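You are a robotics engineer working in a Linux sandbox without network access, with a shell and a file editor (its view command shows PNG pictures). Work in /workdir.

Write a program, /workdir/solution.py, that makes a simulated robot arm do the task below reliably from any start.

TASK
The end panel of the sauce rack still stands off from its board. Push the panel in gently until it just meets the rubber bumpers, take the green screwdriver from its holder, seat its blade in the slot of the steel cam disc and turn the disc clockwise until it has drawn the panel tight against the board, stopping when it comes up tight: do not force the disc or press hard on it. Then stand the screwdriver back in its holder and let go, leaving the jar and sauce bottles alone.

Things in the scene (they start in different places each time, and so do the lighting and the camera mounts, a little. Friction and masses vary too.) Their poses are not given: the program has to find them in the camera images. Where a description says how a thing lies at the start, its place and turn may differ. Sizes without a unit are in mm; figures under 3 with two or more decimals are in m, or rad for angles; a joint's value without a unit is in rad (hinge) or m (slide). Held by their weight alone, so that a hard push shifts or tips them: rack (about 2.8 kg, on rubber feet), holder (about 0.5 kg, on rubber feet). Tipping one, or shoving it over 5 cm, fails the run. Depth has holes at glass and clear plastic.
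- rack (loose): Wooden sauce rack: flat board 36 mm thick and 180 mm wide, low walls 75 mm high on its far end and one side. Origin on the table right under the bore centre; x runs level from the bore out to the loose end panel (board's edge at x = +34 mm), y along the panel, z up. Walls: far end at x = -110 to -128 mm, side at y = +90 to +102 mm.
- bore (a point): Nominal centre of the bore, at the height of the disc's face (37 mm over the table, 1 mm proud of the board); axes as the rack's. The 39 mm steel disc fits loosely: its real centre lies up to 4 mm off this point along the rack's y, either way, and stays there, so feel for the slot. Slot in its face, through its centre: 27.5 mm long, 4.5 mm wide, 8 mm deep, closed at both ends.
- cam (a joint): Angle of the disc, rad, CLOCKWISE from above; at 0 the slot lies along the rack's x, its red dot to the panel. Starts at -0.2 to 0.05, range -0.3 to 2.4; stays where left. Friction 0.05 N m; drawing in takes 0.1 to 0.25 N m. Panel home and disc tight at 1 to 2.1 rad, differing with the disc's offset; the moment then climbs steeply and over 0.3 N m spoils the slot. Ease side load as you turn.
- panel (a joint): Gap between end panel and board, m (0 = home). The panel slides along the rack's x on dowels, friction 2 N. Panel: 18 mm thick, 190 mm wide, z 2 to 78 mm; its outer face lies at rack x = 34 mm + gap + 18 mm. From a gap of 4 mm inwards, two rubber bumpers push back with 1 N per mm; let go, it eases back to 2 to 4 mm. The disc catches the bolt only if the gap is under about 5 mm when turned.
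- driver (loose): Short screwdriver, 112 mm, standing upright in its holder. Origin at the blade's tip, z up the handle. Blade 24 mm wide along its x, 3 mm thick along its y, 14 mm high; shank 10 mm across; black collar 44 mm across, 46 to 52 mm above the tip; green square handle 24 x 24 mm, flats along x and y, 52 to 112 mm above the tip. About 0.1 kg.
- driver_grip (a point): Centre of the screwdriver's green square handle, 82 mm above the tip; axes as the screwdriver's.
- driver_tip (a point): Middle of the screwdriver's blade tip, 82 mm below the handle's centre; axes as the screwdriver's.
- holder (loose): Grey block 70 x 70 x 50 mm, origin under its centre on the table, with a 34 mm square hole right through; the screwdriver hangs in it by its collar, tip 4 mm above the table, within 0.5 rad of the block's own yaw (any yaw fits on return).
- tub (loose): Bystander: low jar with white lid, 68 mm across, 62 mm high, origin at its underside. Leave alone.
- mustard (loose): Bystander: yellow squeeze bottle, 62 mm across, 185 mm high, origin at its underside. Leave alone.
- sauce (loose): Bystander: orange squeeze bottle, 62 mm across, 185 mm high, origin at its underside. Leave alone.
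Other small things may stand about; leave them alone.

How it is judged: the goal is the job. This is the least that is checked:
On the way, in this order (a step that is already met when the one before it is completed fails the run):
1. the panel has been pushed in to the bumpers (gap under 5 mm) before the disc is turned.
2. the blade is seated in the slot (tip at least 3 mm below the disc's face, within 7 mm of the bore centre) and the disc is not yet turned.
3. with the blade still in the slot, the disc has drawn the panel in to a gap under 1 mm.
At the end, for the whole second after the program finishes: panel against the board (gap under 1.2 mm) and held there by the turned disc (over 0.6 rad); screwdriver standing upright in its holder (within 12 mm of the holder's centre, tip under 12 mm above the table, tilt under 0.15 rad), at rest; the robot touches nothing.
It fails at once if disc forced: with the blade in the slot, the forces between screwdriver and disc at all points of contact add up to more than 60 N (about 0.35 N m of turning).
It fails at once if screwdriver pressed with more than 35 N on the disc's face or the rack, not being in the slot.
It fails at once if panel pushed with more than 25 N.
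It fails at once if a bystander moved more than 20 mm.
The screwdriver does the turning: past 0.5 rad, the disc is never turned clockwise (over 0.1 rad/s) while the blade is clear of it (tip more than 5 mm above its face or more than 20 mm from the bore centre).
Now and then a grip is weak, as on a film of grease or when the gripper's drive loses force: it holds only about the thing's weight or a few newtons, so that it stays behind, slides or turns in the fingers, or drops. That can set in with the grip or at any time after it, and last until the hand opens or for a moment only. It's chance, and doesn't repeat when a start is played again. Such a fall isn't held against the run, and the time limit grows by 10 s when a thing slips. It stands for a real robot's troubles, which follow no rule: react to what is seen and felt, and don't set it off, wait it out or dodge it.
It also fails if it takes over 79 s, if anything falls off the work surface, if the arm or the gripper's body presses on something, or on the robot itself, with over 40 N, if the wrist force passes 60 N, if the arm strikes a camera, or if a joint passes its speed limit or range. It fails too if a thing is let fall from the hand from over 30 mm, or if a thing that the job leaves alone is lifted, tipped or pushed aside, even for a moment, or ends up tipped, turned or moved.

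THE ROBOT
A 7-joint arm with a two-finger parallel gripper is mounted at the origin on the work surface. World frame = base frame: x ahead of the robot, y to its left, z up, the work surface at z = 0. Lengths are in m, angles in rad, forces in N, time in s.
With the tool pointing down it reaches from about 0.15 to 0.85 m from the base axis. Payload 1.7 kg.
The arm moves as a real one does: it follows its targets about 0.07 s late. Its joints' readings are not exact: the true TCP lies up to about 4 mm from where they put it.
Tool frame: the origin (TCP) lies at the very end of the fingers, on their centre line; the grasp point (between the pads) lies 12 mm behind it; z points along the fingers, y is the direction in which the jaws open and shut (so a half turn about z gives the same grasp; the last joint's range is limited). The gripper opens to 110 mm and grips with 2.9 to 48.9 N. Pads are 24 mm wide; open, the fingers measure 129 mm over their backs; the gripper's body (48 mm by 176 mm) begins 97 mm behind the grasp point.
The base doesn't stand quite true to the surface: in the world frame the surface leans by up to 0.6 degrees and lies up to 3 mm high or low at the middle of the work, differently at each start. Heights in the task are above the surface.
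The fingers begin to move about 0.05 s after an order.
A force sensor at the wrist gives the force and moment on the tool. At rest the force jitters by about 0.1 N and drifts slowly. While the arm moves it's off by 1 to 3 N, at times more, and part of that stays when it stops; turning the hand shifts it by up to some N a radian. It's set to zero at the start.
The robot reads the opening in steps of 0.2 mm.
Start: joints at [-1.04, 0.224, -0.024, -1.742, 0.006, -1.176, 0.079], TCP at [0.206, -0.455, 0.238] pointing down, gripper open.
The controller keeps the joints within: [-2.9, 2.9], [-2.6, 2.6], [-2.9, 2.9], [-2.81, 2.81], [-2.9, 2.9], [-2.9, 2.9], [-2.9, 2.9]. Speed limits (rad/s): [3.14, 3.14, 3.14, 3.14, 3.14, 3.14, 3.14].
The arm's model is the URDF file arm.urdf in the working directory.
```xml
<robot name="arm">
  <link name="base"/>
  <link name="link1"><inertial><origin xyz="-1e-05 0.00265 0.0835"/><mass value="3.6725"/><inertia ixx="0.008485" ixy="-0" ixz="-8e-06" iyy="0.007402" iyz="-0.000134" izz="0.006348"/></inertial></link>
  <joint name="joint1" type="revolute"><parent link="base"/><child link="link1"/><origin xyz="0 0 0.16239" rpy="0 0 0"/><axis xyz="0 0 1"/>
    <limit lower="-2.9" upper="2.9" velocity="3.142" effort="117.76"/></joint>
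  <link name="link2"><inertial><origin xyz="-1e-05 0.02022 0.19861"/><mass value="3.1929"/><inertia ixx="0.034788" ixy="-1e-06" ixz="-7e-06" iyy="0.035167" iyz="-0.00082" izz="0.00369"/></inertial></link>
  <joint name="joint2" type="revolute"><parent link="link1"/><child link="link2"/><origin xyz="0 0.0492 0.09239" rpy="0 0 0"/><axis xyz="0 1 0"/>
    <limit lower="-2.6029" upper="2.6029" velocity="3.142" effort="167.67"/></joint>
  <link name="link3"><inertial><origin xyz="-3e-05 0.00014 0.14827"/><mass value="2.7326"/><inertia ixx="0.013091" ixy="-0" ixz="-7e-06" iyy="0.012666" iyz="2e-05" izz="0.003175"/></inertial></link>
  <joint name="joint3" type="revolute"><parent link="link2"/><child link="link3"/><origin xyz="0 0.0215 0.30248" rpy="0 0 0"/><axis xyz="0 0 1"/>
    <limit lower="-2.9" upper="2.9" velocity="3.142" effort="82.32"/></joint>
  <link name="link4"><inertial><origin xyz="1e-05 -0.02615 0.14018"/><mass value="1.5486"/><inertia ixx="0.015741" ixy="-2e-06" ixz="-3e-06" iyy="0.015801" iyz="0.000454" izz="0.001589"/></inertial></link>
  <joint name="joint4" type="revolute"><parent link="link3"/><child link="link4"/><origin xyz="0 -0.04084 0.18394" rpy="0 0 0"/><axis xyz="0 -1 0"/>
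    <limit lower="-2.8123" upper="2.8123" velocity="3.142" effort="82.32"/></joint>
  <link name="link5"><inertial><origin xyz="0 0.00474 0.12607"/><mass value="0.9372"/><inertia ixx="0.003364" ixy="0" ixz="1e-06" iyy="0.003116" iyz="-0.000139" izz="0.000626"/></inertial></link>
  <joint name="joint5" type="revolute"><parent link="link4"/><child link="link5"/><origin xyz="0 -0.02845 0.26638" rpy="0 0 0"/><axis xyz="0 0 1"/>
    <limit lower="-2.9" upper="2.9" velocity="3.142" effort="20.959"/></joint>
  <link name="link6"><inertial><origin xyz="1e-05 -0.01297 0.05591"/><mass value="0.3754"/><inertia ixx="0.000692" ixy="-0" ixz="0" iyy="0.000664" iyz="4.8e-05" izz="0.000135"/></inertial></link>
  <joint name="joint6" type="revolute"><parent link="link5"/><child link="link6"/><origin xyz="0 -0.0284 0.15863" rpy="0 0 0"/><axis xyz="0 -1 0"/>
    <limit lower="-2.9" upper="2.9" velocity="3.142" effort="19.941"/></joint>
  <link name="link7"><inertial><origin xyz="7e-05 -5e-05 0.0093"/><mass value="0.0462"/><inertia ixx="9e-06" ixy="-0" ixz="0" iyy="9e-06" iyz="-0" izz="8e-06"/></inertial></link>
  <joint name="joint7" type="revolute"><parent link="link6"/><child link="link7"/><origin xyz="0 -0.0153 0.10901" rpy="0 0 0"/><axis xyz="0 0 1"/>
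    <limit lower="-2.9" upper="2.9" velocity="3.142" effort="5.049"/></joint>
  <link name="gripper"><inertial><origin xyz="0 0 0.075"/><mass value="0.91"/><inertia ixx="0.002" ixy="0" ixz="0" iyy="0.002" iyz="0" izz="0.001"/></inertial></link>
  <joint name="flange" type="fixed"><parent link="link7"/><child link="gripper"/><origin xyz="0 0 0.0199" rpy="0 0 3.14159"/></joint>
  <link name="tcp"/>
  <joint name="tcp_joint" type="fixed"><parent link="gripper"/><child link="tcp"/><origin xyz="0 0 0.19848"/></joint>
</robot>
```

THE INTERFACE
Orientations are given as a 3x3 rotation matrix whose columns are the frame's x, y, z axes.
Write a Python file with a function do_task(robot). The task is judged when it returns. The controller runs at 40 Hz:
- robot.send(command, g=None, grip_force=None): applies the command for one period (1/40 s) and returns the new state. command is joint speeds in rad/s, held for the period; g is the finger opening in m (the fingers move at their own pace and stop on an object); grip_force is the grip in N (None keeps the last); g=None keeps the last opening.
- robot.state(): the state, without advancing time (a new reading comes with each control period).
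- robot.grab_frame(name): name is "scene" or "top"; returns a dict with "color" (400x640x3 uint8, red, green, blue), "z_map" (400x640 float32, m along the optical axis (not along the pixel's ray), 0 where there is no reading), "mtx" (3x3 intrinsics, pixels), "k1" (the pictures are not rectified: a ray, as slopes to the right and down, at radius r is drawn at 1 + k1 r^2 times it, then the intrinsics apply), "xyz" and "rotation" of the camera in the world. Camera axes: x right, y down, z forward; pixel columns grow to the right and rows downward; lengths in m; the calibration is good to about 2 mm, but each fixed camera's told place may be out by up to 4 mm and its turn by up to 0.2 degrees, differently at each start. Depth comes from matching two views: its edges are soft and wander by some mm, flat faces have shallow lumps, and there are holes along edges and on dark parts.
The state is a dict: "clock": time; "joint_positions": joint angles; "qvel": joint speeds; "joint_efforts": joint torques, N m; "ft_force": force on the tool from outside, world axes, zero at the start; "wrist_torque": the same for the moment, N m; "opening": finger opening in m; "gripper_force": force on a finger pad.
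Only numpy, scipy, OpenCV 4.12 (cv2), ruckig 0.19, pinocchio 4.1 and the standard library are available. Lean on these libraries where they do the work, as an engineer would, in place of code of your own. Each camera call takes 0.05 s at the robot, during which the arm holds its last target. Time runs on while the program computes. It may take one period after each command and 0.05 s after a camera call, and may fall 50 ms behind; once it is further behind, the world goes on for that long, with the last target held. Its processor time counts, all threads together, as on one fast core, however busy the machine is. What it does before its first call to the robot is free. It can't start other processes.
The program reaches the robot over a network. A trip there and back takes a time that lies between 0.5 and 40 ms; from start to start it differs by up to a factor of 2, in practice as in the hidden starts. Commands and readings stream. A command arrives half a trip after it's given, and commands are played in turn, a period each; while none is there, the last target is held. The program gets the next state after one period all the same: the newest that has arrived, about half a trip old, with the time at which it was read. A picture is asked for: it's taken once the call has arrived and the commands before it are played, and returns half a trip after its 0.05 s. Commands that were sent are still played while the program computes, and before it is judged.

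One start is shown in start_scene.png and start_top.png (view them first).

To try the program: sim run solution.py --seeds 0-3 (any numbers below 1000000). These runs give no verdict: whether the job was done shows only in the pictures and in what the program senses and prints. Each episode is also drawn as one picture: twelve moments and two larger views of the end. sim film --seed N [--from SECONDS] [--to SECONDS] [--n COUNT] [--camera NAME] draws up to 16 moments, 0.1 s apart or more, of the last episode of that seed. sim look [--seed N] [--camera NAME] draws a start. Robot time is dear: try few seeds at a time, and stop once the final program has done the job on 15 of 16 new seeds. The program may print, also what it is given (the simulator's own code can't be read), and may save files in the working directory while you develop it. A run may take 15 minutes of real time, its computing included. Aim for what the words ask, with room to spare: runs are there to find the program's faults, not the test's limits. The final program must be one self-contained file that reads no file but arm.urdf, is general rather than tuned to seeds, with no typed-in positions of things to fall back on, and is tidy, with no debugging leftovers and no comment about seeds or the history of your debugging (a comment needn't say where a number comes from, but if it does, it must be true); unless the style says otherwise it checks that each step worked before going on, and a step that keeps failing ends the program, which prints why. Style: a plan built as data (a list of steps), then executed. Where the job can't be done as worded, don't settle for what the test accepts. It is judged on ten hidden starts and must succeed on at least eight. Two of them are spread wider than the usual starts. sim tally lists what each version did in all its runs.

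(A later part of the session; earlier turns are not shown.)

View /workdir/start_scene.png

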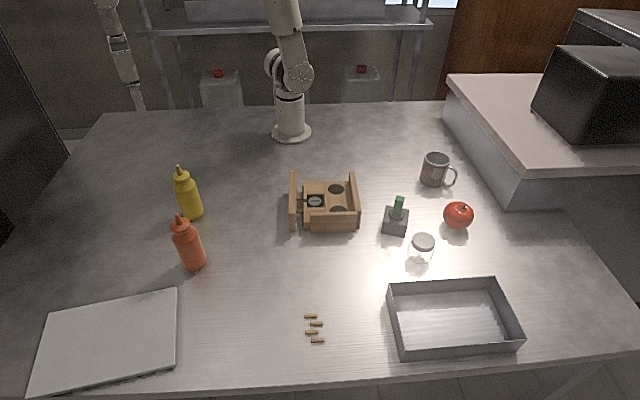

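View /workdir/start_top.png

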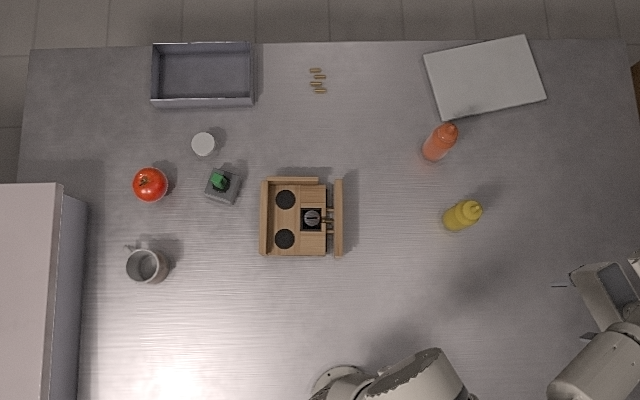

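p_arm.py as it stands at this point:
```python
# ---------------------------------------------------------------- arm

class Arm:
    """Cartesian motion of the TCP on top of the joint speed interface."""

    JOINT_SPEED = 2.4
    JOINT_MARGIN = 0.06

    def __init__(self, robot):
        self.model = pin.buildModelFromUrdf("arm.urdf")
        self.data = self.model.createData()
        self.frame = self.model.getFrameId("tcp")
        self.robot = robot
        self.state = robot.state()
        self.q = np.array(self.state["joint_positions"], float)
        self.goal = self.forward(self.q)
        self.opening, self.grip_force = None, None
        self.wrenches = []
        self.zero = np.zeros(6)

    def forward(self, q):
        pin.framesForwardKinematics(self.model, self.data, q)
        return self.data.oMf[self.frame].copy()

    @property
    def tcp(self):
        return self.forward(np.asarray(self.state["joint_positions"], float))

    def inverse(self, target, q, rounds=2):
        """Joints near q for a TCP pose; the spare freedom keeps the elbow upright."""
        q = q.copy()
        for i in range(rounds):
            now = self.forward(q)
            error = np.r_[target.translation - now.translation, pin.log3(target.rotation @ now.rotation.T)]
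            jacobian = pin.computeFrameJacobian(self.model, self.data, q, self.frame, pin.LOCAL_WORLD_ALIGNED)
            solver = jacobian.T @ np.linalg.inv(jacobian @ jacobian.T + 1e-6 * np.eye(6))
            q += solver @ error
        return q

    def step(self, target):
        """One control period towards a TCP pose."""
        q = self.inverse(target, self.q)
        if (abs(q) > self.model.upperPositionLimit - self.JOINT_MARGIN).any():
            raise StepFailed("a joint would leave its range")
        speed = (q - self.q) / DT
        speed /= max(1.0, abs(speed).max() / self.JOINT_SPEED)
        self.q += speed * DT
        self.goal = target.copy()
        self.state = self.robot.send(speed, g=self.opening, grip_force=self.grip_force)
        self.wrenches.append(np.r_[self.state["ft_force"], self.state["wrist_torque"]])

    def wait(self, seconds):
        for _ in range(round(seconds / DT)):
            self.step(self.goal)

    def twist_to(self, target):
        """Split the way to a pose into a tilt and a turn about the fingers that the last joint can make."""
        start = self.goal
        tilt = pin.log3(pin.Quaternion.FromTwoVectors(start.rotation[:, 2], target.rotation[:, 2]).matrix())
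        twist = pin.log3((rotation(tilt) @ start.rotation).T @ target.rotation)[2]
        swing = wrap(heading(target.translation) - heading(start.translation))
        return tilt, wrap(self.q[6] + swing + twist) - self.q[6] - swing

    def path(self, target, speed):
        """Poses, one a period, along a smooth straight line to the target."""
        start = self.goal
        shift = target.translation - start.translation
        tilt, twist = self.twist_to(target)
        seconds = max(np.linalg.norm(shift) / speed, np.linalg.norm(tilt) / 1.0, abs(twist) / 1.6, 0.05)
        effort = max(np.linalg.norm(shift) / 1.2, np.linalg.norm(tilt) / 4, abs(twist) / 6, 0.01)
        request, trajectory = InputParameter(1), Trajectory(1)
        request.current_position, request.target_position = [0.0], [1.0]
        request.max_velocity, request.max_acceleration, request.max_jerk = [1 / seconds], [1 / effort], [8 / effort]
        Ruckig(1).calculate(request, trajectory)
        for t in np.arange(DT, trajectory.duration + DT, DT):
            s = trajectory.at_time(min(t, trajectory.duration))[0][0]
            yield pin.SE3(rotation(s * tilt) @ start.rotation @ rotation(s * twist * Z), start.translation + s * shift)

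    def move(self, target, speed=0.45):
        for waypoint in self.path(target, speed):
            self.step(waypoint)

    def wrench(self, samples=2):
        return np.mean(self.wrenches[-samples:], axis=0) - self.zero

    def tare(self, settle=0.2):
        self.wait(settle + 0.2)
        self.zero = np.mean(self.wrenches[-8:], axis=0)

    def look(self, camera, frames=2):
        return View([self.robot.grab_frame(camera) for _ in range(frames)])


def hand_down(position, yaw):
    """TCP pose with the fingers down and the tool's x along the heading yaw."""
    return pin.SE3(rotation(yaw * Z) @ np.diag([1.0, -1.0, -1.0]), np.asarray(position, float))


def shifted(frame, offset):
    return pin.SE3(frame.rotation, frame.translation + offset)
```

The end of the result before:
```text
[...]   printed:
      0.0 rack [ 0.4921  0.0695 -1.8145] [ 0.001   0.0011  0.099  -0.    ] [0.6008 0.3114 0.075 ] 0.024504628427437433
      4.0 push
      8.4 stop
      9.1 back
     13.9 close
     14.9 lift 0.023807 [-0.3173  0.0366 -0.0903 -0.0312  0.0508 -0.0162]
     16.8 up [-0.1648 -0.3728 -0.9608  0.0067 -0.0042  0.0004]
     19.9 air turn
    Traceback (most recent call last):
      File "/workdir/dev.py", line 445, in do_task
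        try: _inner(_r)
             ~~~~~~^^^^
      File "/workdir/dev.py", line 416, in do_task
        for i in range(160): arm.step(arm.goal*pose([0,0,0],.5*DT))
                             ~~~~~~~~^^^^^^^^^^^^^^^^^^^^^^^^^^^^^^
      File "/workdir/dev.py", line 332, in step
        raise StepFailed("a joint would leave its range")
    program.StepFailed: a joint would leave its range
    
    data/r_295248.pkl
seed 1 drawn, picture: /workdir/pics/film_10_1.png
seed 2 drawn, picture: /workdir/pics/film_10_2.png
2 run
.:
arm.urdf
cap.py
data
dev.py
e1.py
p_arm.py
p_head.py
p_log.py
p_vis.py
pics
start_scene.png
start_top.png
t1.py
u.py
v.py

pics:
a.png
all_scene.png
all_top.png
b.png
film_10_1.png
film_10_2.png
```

```bash
cd /workdir; cat > pl.py <<'E'
import sys,pickle
exec(open('p_head.py').read()+open('p_vis.py').read())
m=pin.buildModelFromUrdf('arm.urdf');dd=m.createData();fid=m.getFrameId('tcp')
def fk(q): pin.framesForwardKinematics(m,dd,q);return dd.oMf[fid].copy()
def load(n):
    log,fr,marks=pickle.load(open(f'data/r_{n}.pkl','rb'))
    g=lambda k:np.array([l[2][k] for l in log])
    q=g('joint_positions');qc=q[0]+np.cumsum([l[0] for l in log],0)*DT
    return dict(t=g('clock'),q=q,qc=qc,F=g('ft_force'),M=g('wrist_torque'),o=g('opening'),gf=g('gripper_force'),tau=g('joint_efforts'),p=np.array([fk(x).translation for x in q]),pc=np.array([fk(x).translation for x in qc]),fr=fr,marks=marks)
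def plot(t,series,marks=(),W=1500,H=230):
    ims=[]
    for name,y in series:
        y=np.reshape(y,(len(t),-1));im=np.full((H,W,3),255,np.uint8);lo,hi=y.min(),y.max()+1e-9;pad=(hi-lo)*.05;lo-=pad;hi+=pad
        fx=lambda x:(60+(x-t.min())/(t.max()-t.min())*(W-70));fy=lambda v:H-1-(v-lo)/(hi-lo)*(H-1)
        for rng,ax in((( lo,hi),1),((t.min(),t.max()),0)):
            st=10**np.floor(np.log10((rng[1]-rng[0])/3));st*=5 if (rng[1]-rng[0])/st>20 else 2 if (rng[1]-rng[0])/st>10 else 1
            for v in np.arange(np.ceil(rng[0]/st)*st,rng[1],st):
                if ax: cv2.line(im,(60,int(fy(v))),(W,int(fy(v))),(225,)*3);cv2.putText(im,'%.4g'%round(v,6),(2,int(fy(v))+4),0,.4,(0,0,0))
                else: cv2.line(im,(int(fx(v)),0),(int(fx(v)),H),(225,)*3);cv2.putText(im,'%.4g'%v,(int(fx(v)),H-3),0,.4,(0,0,0))
        for tm,s in marks:
            if t.min()<=tm<=t.max(): cv2.line(im,(int(fx(tm)),0),(int(fx(tm)),H),(200,150,200));cv2.putText(im,s[:12],(int(fx(tm)),26),0,.4,(150,0,150))
        for i in range(y.shape[1]): cv2.polylines(im,[(np.c_[fx(t),fy(y[:,i])]*16).astype(np.int32)],False,[(0,0,220),(0,150,0),(220,0,0),(0,0,0)][i%4],1,cv2.LINE_AA,4)
        cv2.putText(im,name,(64,12),0,.5,(0,0,0));cv2.line(im,(0,H-1),(W,H-1),(0,0,0));ims.append(im)
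    return np.vstack(ims)
def std(n,a,b,H=200):
    L=load(n);k=(L['t']>=a)&(L['t']<=b);t=L['t'][k];mk=[(L['t'][max(i-1,0)],str(s[0])) for i,s in L['marks']]
    return plot(t,[('F',L['F'][k]),('Mxy',L['M'][k,:2]),('Mz',L['M'][k,2]),('p mm',(L['p'][k]-L['p'][k][-1])*1e3),('q7',L['q'][k,6]),('open',L['o'][k]*1e3)],mk,H=H)
if __name__=='__main__': cv2.imwrite('pics/a.png',std(sys.argv[1],float(sys.argv[2]),float(sys.argv[3])))
E
cat > v.py <<'E'
from pl import *
O=[];I=[]
for n in(320439,295248):
    L=load(n);t=L['t'];mk=[(t[max(i-1,0)],str(s[0])) for i,s in L['marks']]
    O.append(plot(t,[('F',L['F']),('M',L['M']),('err',np.clip((L['p']-L['pc'])*1e3,-2,2))],mk,H=260))
    print(L['q'][-1],L['gf'][-1])
    for i,nm,f in L['fr'][6::2]:
        v=View([f]);u,w=v.project(L['p'][i-1]-[0,0,.02]).astype(int);r=45
        I.append(cv2.resize(f['color'][max(w-r,0):w+r,u-r:u+r,::-1],(360,360),interpolation=cv2.INTER_CUBIC))
    I.append(I[0]*0)
cv2.imwrite('pics/a.png',np.vstack(O));cv2.imwrite('pics/b.png',np.vstack([np.hstack(I[i:i+5]) for i in range(0,len(I),5)]))
E
python3 v.py
```

View /workdir/pics/a.png

View /workdir/pics/b.png

```text
[ 3.22798088e-02  4.14796408e-01  2.14886312e-03 -1.79754587e+00
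 -2.77274449e-03 -9.25816897e-01  2.80383897e+00] 44.99042451381683
[-0.07197236  0.30032261  0.35824227 -1.97090132 -0.13683154 -0.88997801
  2.79878087] 44.84727144241333
```

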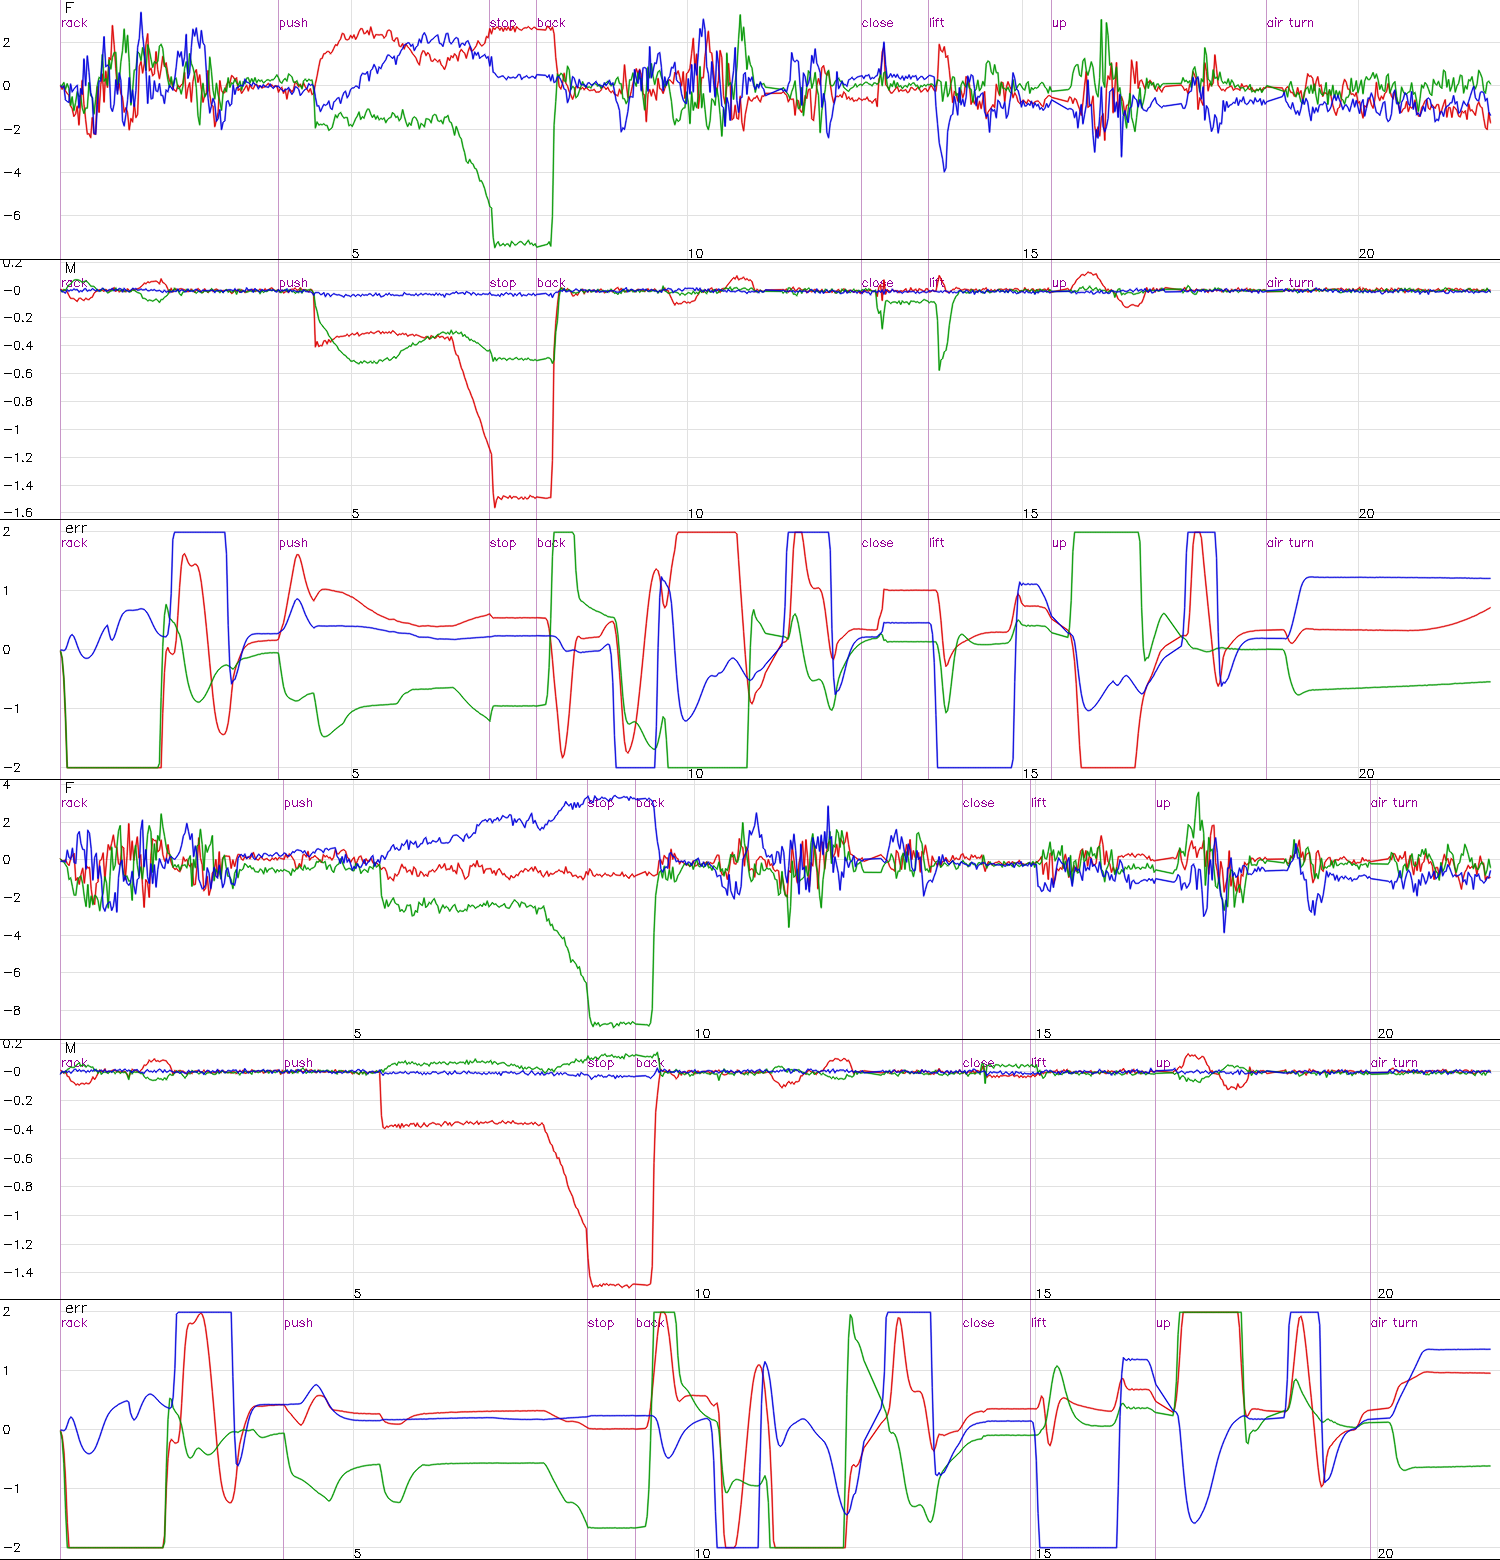

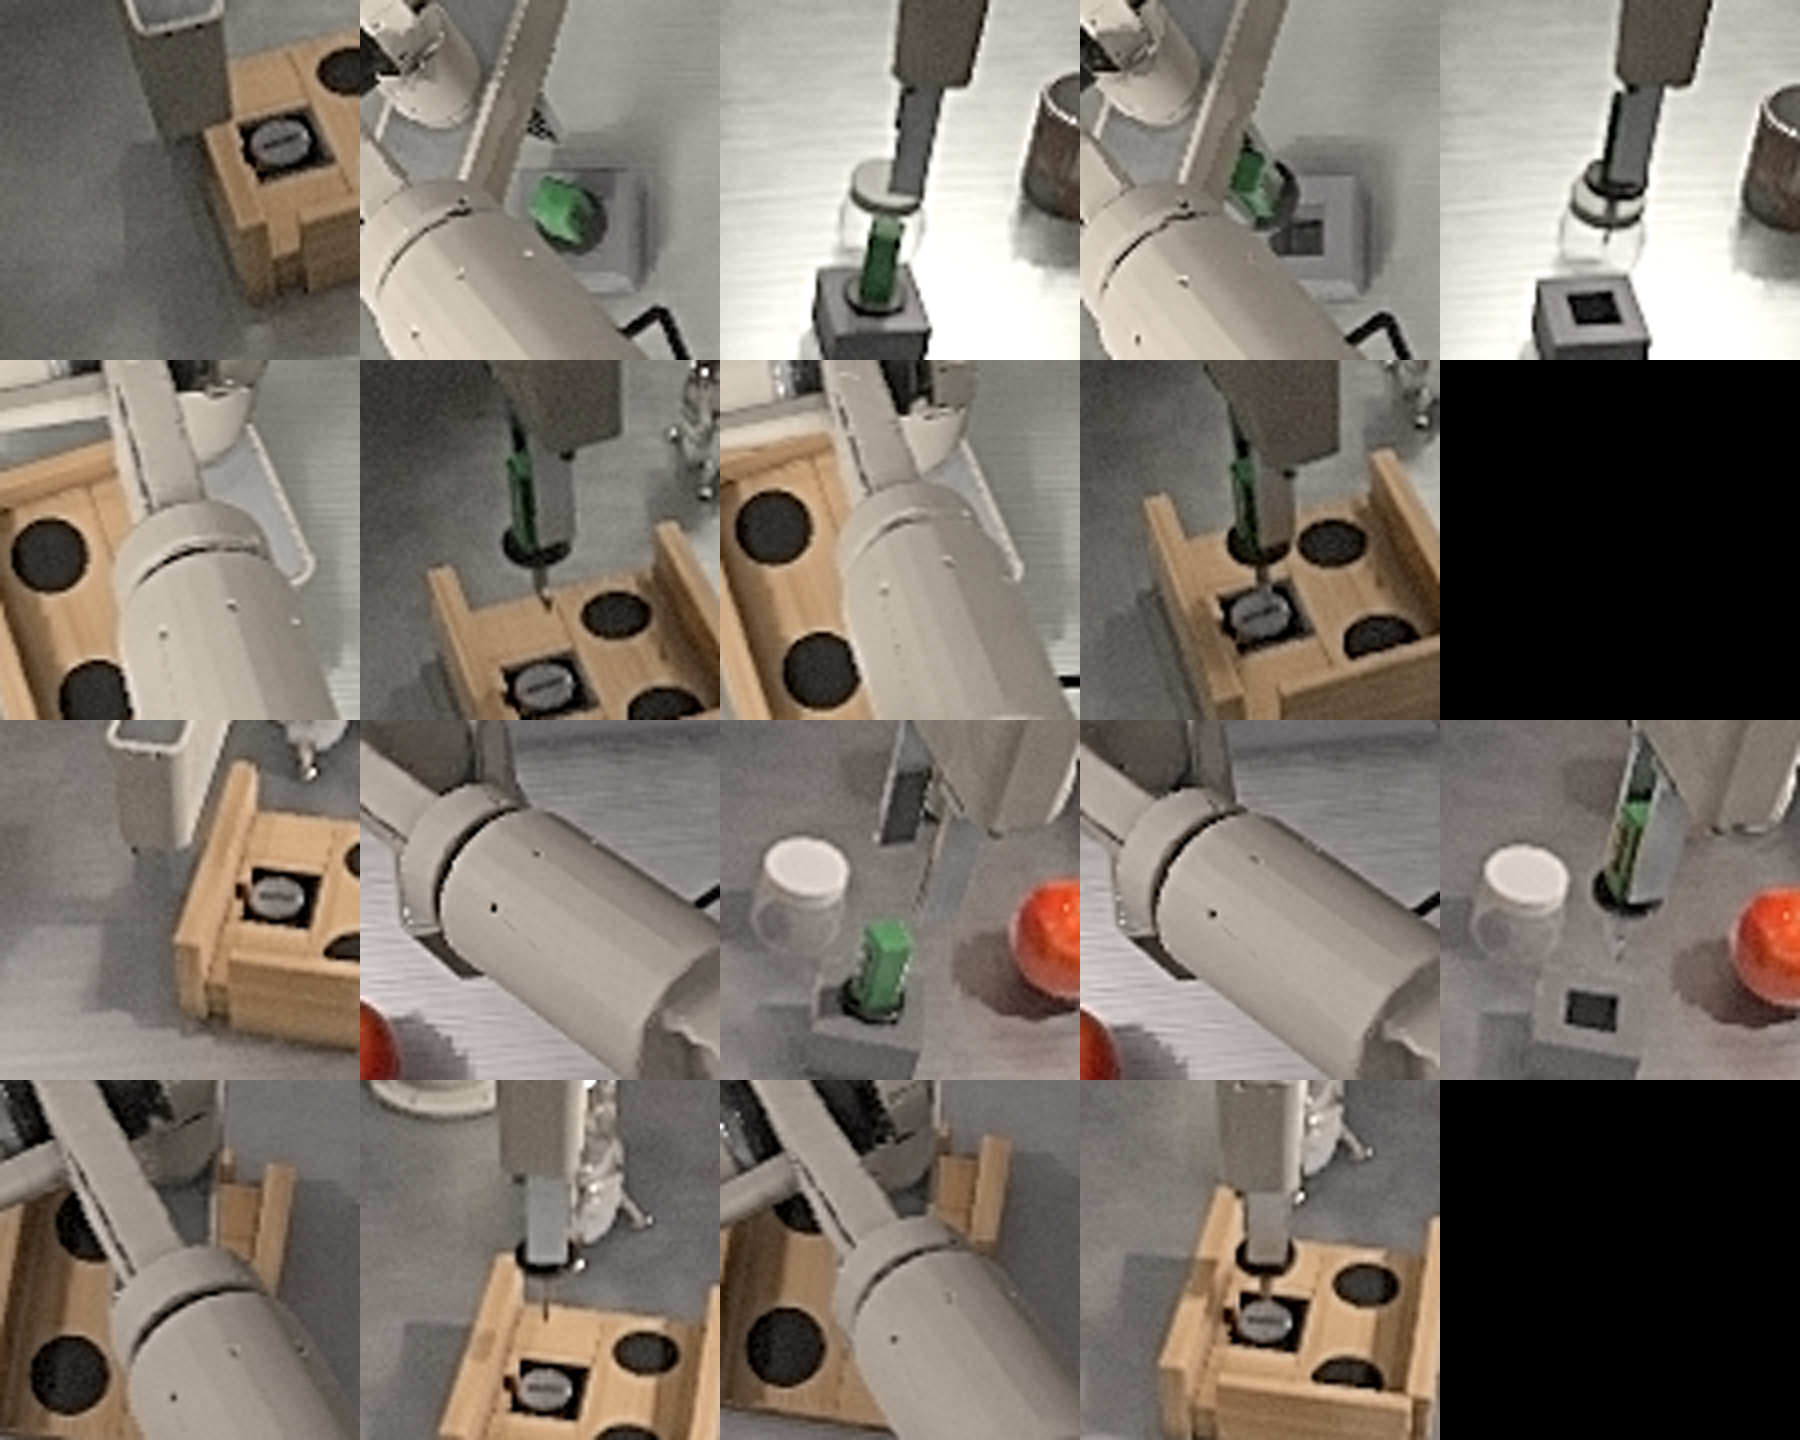

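```bash
cd /workdir; python3 - <<'E'
s=open('p_arm.py').read()
s=s.replace('''"""Joints near q for a TCP pose; the spare freedom keeps the elbow upright."""''','''"""Joints near q for a TCP pose. Joint 3 is left alone, which keeps the elbow upright."""''')
s=s.replace("            solver =","            jacobian[:, 2] = 0\n            solver =").replace("for i in range(rounds)","for _ in range(rounds)")
s=s.replace('''    def look(self''','''    def last_joint_at(self, target):
        swing = wrap(heading(target.translation) - heading(self.goal.translation))
        return self.q[6] + swing + self.twist_to(target)[1]

    def force_at(self, point):
        """Force of a contact at a point (tool frame) below the wrist. Its level part is taken from the moment,
        which is far less disturbed by motion than the force reading."""
        wrench = self.wrench()
        lever = self.goal.rotation @ (point + self.SENSOR_TO_TCP * Z)
        return np.array([(wrench[4] + lever[0] * wrench[2]) / lever[2],
                         (lever[1] * wrench[2] - wrench[3]) / lever[2], wrench[2]])

    def drive(self, velocity, spin=np.zeros(3), point=np.zeros(3)):
        """One period at a velocity, spinning about a point (tool frame)."""
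        turned = rotation(spin * DT) @ self.goal.rotation
        self.step(pin.SE3(turned, place(self.goal, point) + velocity * DT - turned @ point))

    def look(self''').replace("    JOINT_MARGIN = 0.06\n","    JOINT_MARGIN = 0.06\n    SENSOR_TO_TCP = 0.198\n")
open('p_arm.py','w').write(s)
E
cat > e1.py <<'E'
def do_task(robot):
    arm=Arm(robot);top=arm.look('top',3);sc=arm.look('scene',3)
    P,C=top.cloud();pl=table_plane(P);P[:,2]-=P[:,:2]@pl[:2]+pl[2]
    r=fit_rack(top,rough_rack(P,C));rack=pose([*r[:2],0],r[2]);d=fit_disc(top,rack)
    gr=P[(greenness(C)>.15)&(P[:,2]>.05)&(P[:,2]<.13)];c=np.median(gr,0)
    H=fit_holder(P,c[:2]);h=fit_standing_driver(top,H.translation[:2],H)
    xs,cc=fit_gap(top,rack,P);gap=xs[np.argmax(np.linalg.norm(np.gradient(cc,axis=0),axis=1))]
    mark('rack',r,d,h,gap)
    arm.opening=0.0;arm.grip_force=20
    ax=rack.rotation[:,0];p=place(rack,[.052+gap+.012+.014,0,0])
    arm.move(hand_down(p+.245*Z,r[2]));arm.move(hand_down(p+.04*Z,r[2]));arm.tare();mark('push')
    for i in range(220):
        arm.drive(-ax*.008);f=arm.force_at(-.02*Z)@ax
        if f>3.2:break
    e=place(rack.inverse(),arm.tcp.translation)[0]+(f-2)*MM-.012-.056
    mark('stop',e);arm.move(shifted(arm.goal,.012*ax),.05);arm.move(shifted(arm.goal,.13*Z))
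    arm.opening=.06
    yaw=h[2]-np.pi/2;hp=np.r_[h[:2],0]+e*ax
    arm.move(hand_down(hp+.17*Z,yaw));arm.move(hand_down(hp+.068*Z,yaw),.2);arm.tare();mark('close')
    arm.opening=0;arm.grip_force=45;arm.wait(1.0);G=arm.goal;mark('lift',arm.state['opening'],arm.wrench())
    arm.move(shifted(G,.11*Z),.1)
    S=rack*pose([d[0]+e,d[1],DISC_FACE],d[2]+np.pi);sx,sy=S.rotation[:,0],S.rotation[:,1]
    cands=[hand_down(S.translation+.14*Z,heading(sx)+a) for a in(np.pi/2,-np.pi/2)]
    T=min(cands,key=lambda t:abs(arm.last_joint_at(t)+1.2));arm.move(T);mark('over',arm.q)
    corner=T.rotation.T@(sx*.012)+.064*Z
    R=rotation(.2*sy)@T.rotation
    at=lambda p:pin.SE3(R,place(S,p)-R@corner)
    arm.move(at([.005,-.009,.015]),.1);arm.tare();mark('down')
    F=lambda:S.rotation.T@arm.force_at(corner)
    where=lambda:place(S.inverse(),place(arm.tcp,corner))*1e3
    for i in range(200):
        arm.drive(-Z*.008)
        if F()[2]>2:break
    mark('touch',F(),where());arm.wait(.4);mark('slide',F(),where())
    def go(v,gain,tgt,spin=np.zeros(3)): arm.drive(S.rotation@(np.array(v)*MM+np.clip(np.array(gain)*MM*(F()-tgt),-.006,.006)),spin,corner)
    for i in range(20): go([0,0,0],[0,0,.4],[0,0,3])
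    z0=where()[2]
    for i in range(220):
        go([0,4,0],[0,0,.5],[0,0,3])
        if F()[1]<-4 or where()[2]<z0-1:break
    mark('caught',F(),where())
    for i in range(60):
        go([0,0,0],[1,1,1],[0,0,3])
        if where()[2]<z0-2.8:break
    mark('sunk',F(),where())
    if where()[2]<z0-1.5:
        for i in range(160):
            go([5,0,0],[0,1,0],[0,0,0])
            if F()[0]<-2:break
        mark('end',F(),where())
        for i in range(14): go([-5,0,0],[0,1,0],[0,0,0])
        for i in range(50): go([0,0,0],[1,1,.3],[0,0,1],-sy*.2/50/DT)
        mark('upright',F(),where())
        for i in range(100):
            go([0,0,-5],[1,1,0],[0,0,0])
            if F()[2]>3:break
        mark('floor',F(),where())
        for i in range(10): go([0,0,5],[1,1,0],[0,0,0])
        corner=.064*Z;a=0
        mark('turn')
        if where()[2]<z0-4:
          while a<2.3 and arm.wrench(3)[5]<.27:
            w=.3 if a<.9 else .2
            go([0,0,0],[1,1,0],[0,0,0],-Z*w);a+=w*DT
          mark('tight',a,arm.wrench());arm.wait(.3)
          for i in range(40):
            go([0,0,0],[1,1,0],[0,0,0],Z*.2)
            if arm.wrench()[5]<.03:break
          mark('eased',i)
    for i in range(30): go([0,0,15],[1,1,0],[0,0,0])
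    arm.move(shifted(arm.goal,.075*Z),.2);arm.move(shifted(G,.11*Z));mark('in');arm.move(shifted(G,.002*Z),.1);arm.opening=.06;arm.wait(.6);arm.move(shifted(G,.17*Z))
    arm.move(hand_down([.2,.45,.3],1));arm.look('top')
E
cat p_head.py p_vis.py p_arm.py e1.py p_log.py > dev.py; sim run dev.py --seeds 1-2
```

```text
seed 1: ran (43.51 s, 0.33 s of it while the program computed)
  peaks (forces smoothed over 0.04 s; joint_speed as a share of its limit): {'wrist_N': 5.88, 'joint_speed': 0.65}
  printed:
      0.0 rack [ 0.5403 -0.0237 -1.2999] [-0.0003 -0.002   0.0617 -0.0004] [ 0.4902  0.2649 -0.3057] 0.02144520896411091
      3.6 push
      6.4 stop 0.011627515357890673
     10.1 close
     11.1 lift 0.024343999999999998 [ 0.2567  0.0291 -0.8071  0.0014  0.0032  0.0042]
     14.2 over [ 0.0317  0.3598 -0.0239 -1.7177  0.0096 -1.0641 -0.3278]
     15.4 down
     17.5 touch [0.4483 0.3665 2.6907] [ 4.8996 -9.5536 -0.2979]
     17.9 slide [0.6417 0.8206 5.4273] [ 4.8251 -9.743  -0.5422]
     20.4 caught [ 0.0074 -4.0589  1.653 ] [ 4.8458 -2.9569 -0.9756]
     21.7 sunk [-0.1163 -1.6058  0.8639] [ 4.9702 -4.7814 -3.4368]
     23.6 end [-2.2673 -0.0045  0.1636] [13.358  -6.2607 -3.0671]
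     25.2 upright [-0.5364  0.5288  0.3603] [11.7712 -5.7402 -3.6267]
     26.2 floor [-0.4855  0.4726  3.5636] [11.3252 -5.6478 -8.2234]
     26.5 turn
     33.7 tight 1.7474999999999818 [-0.4657 -0.2125 -0.8215 -0.0857  0.0675  0.2784]
     34.5 eased 19
     37.1 in
    data/r_320439.pkl
seed 2: ran (46.53 s, 0.36 s of it while the program computed)
  peaks (forces smoothed over 0.04 s; joint_speed as a share of its limit): {'wrist_N': 5.83, 'joint_speed': 0.65}
  printed:
      0.0 rack [ 0.4921  0.0695 -1.8145] [ 0.001   0.0011  0.099  -0.    ] [0.6008 0.3114 0.075 ] 0.024504628427437433
      3.7 push
      7.7 stop 0.004530882827717485
     11.4 close
     12.4 lift 0.023985999999999997 [-0.3763  0.0473  0.0165  0.0352  0.063   0.0096]
     14.9 over [ 0.2342  0.2745 -0.0239 -1.8379  0.0075 -1.0293  0.3521]
     16.2 down
     18.4 touch [0.0703 0.2359 2.4504] [ 5.012  -9.5896 -2.0213]
     18.8 slide [-0.1996  0.6152  6.0366] [ 5.0288 -9.8153 -2.3122]
     21.8 caught [-0.0017 -0.7722 -0.1531] [ 5.2982 -0.1719 -3.3156]
     22.4 sunk [-0.039  -0.9489 -0.1607] [ 5.3825 -0.1941 -5.2261]
     24.5 end [-2.0037 -0.1126  0.046 ] [14.2709 -0.5054 -5.6456]
     26.1 upright [-0.6002  0.229  -0.0447] [12.5803 -0.5476 -6.0576]
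     27.0 floor [-0.9736  0.3691  3.1612] [11.9366 -0.5259 -9.9851]
     27.2 turn
     36.8 tight 2.2224999999999717 [ 0.5345  0.0863 -0.156   0.0042  0.0248  0.2803]
     37.8 eased 27
     40.3 in
    data/r_295248.pkl
seed 1 drawn, picture: /workdir/pics/film_12_1.png
seed 2 drawn, picture: /workdir/pics/film_12_2.png
2 run
```

```bash
cd /workdir; python3 -c "
from pl import *
cv2.imwrite('pics/a.png',np.vstack([std(320439,15,38,150),std(295248,16,41,150)]))
O=[]
for n,a,b in((320439,26.5,34.5),(295248,27.2,37.8)):
    L=load(n);k=(L['t']>a)&(L['t']<b);q=L['q'][k,6]-L['q'][k,6][0];O.append(plot(q,[('Mz',L['M'][k,2])],H=400))
cv2.imwrite('pics/b.png',np.vstack(O))"
```

View /workdir/pics/a.png

View /workdir/pics/b.png

View /workdir/pics/film_12_1.png

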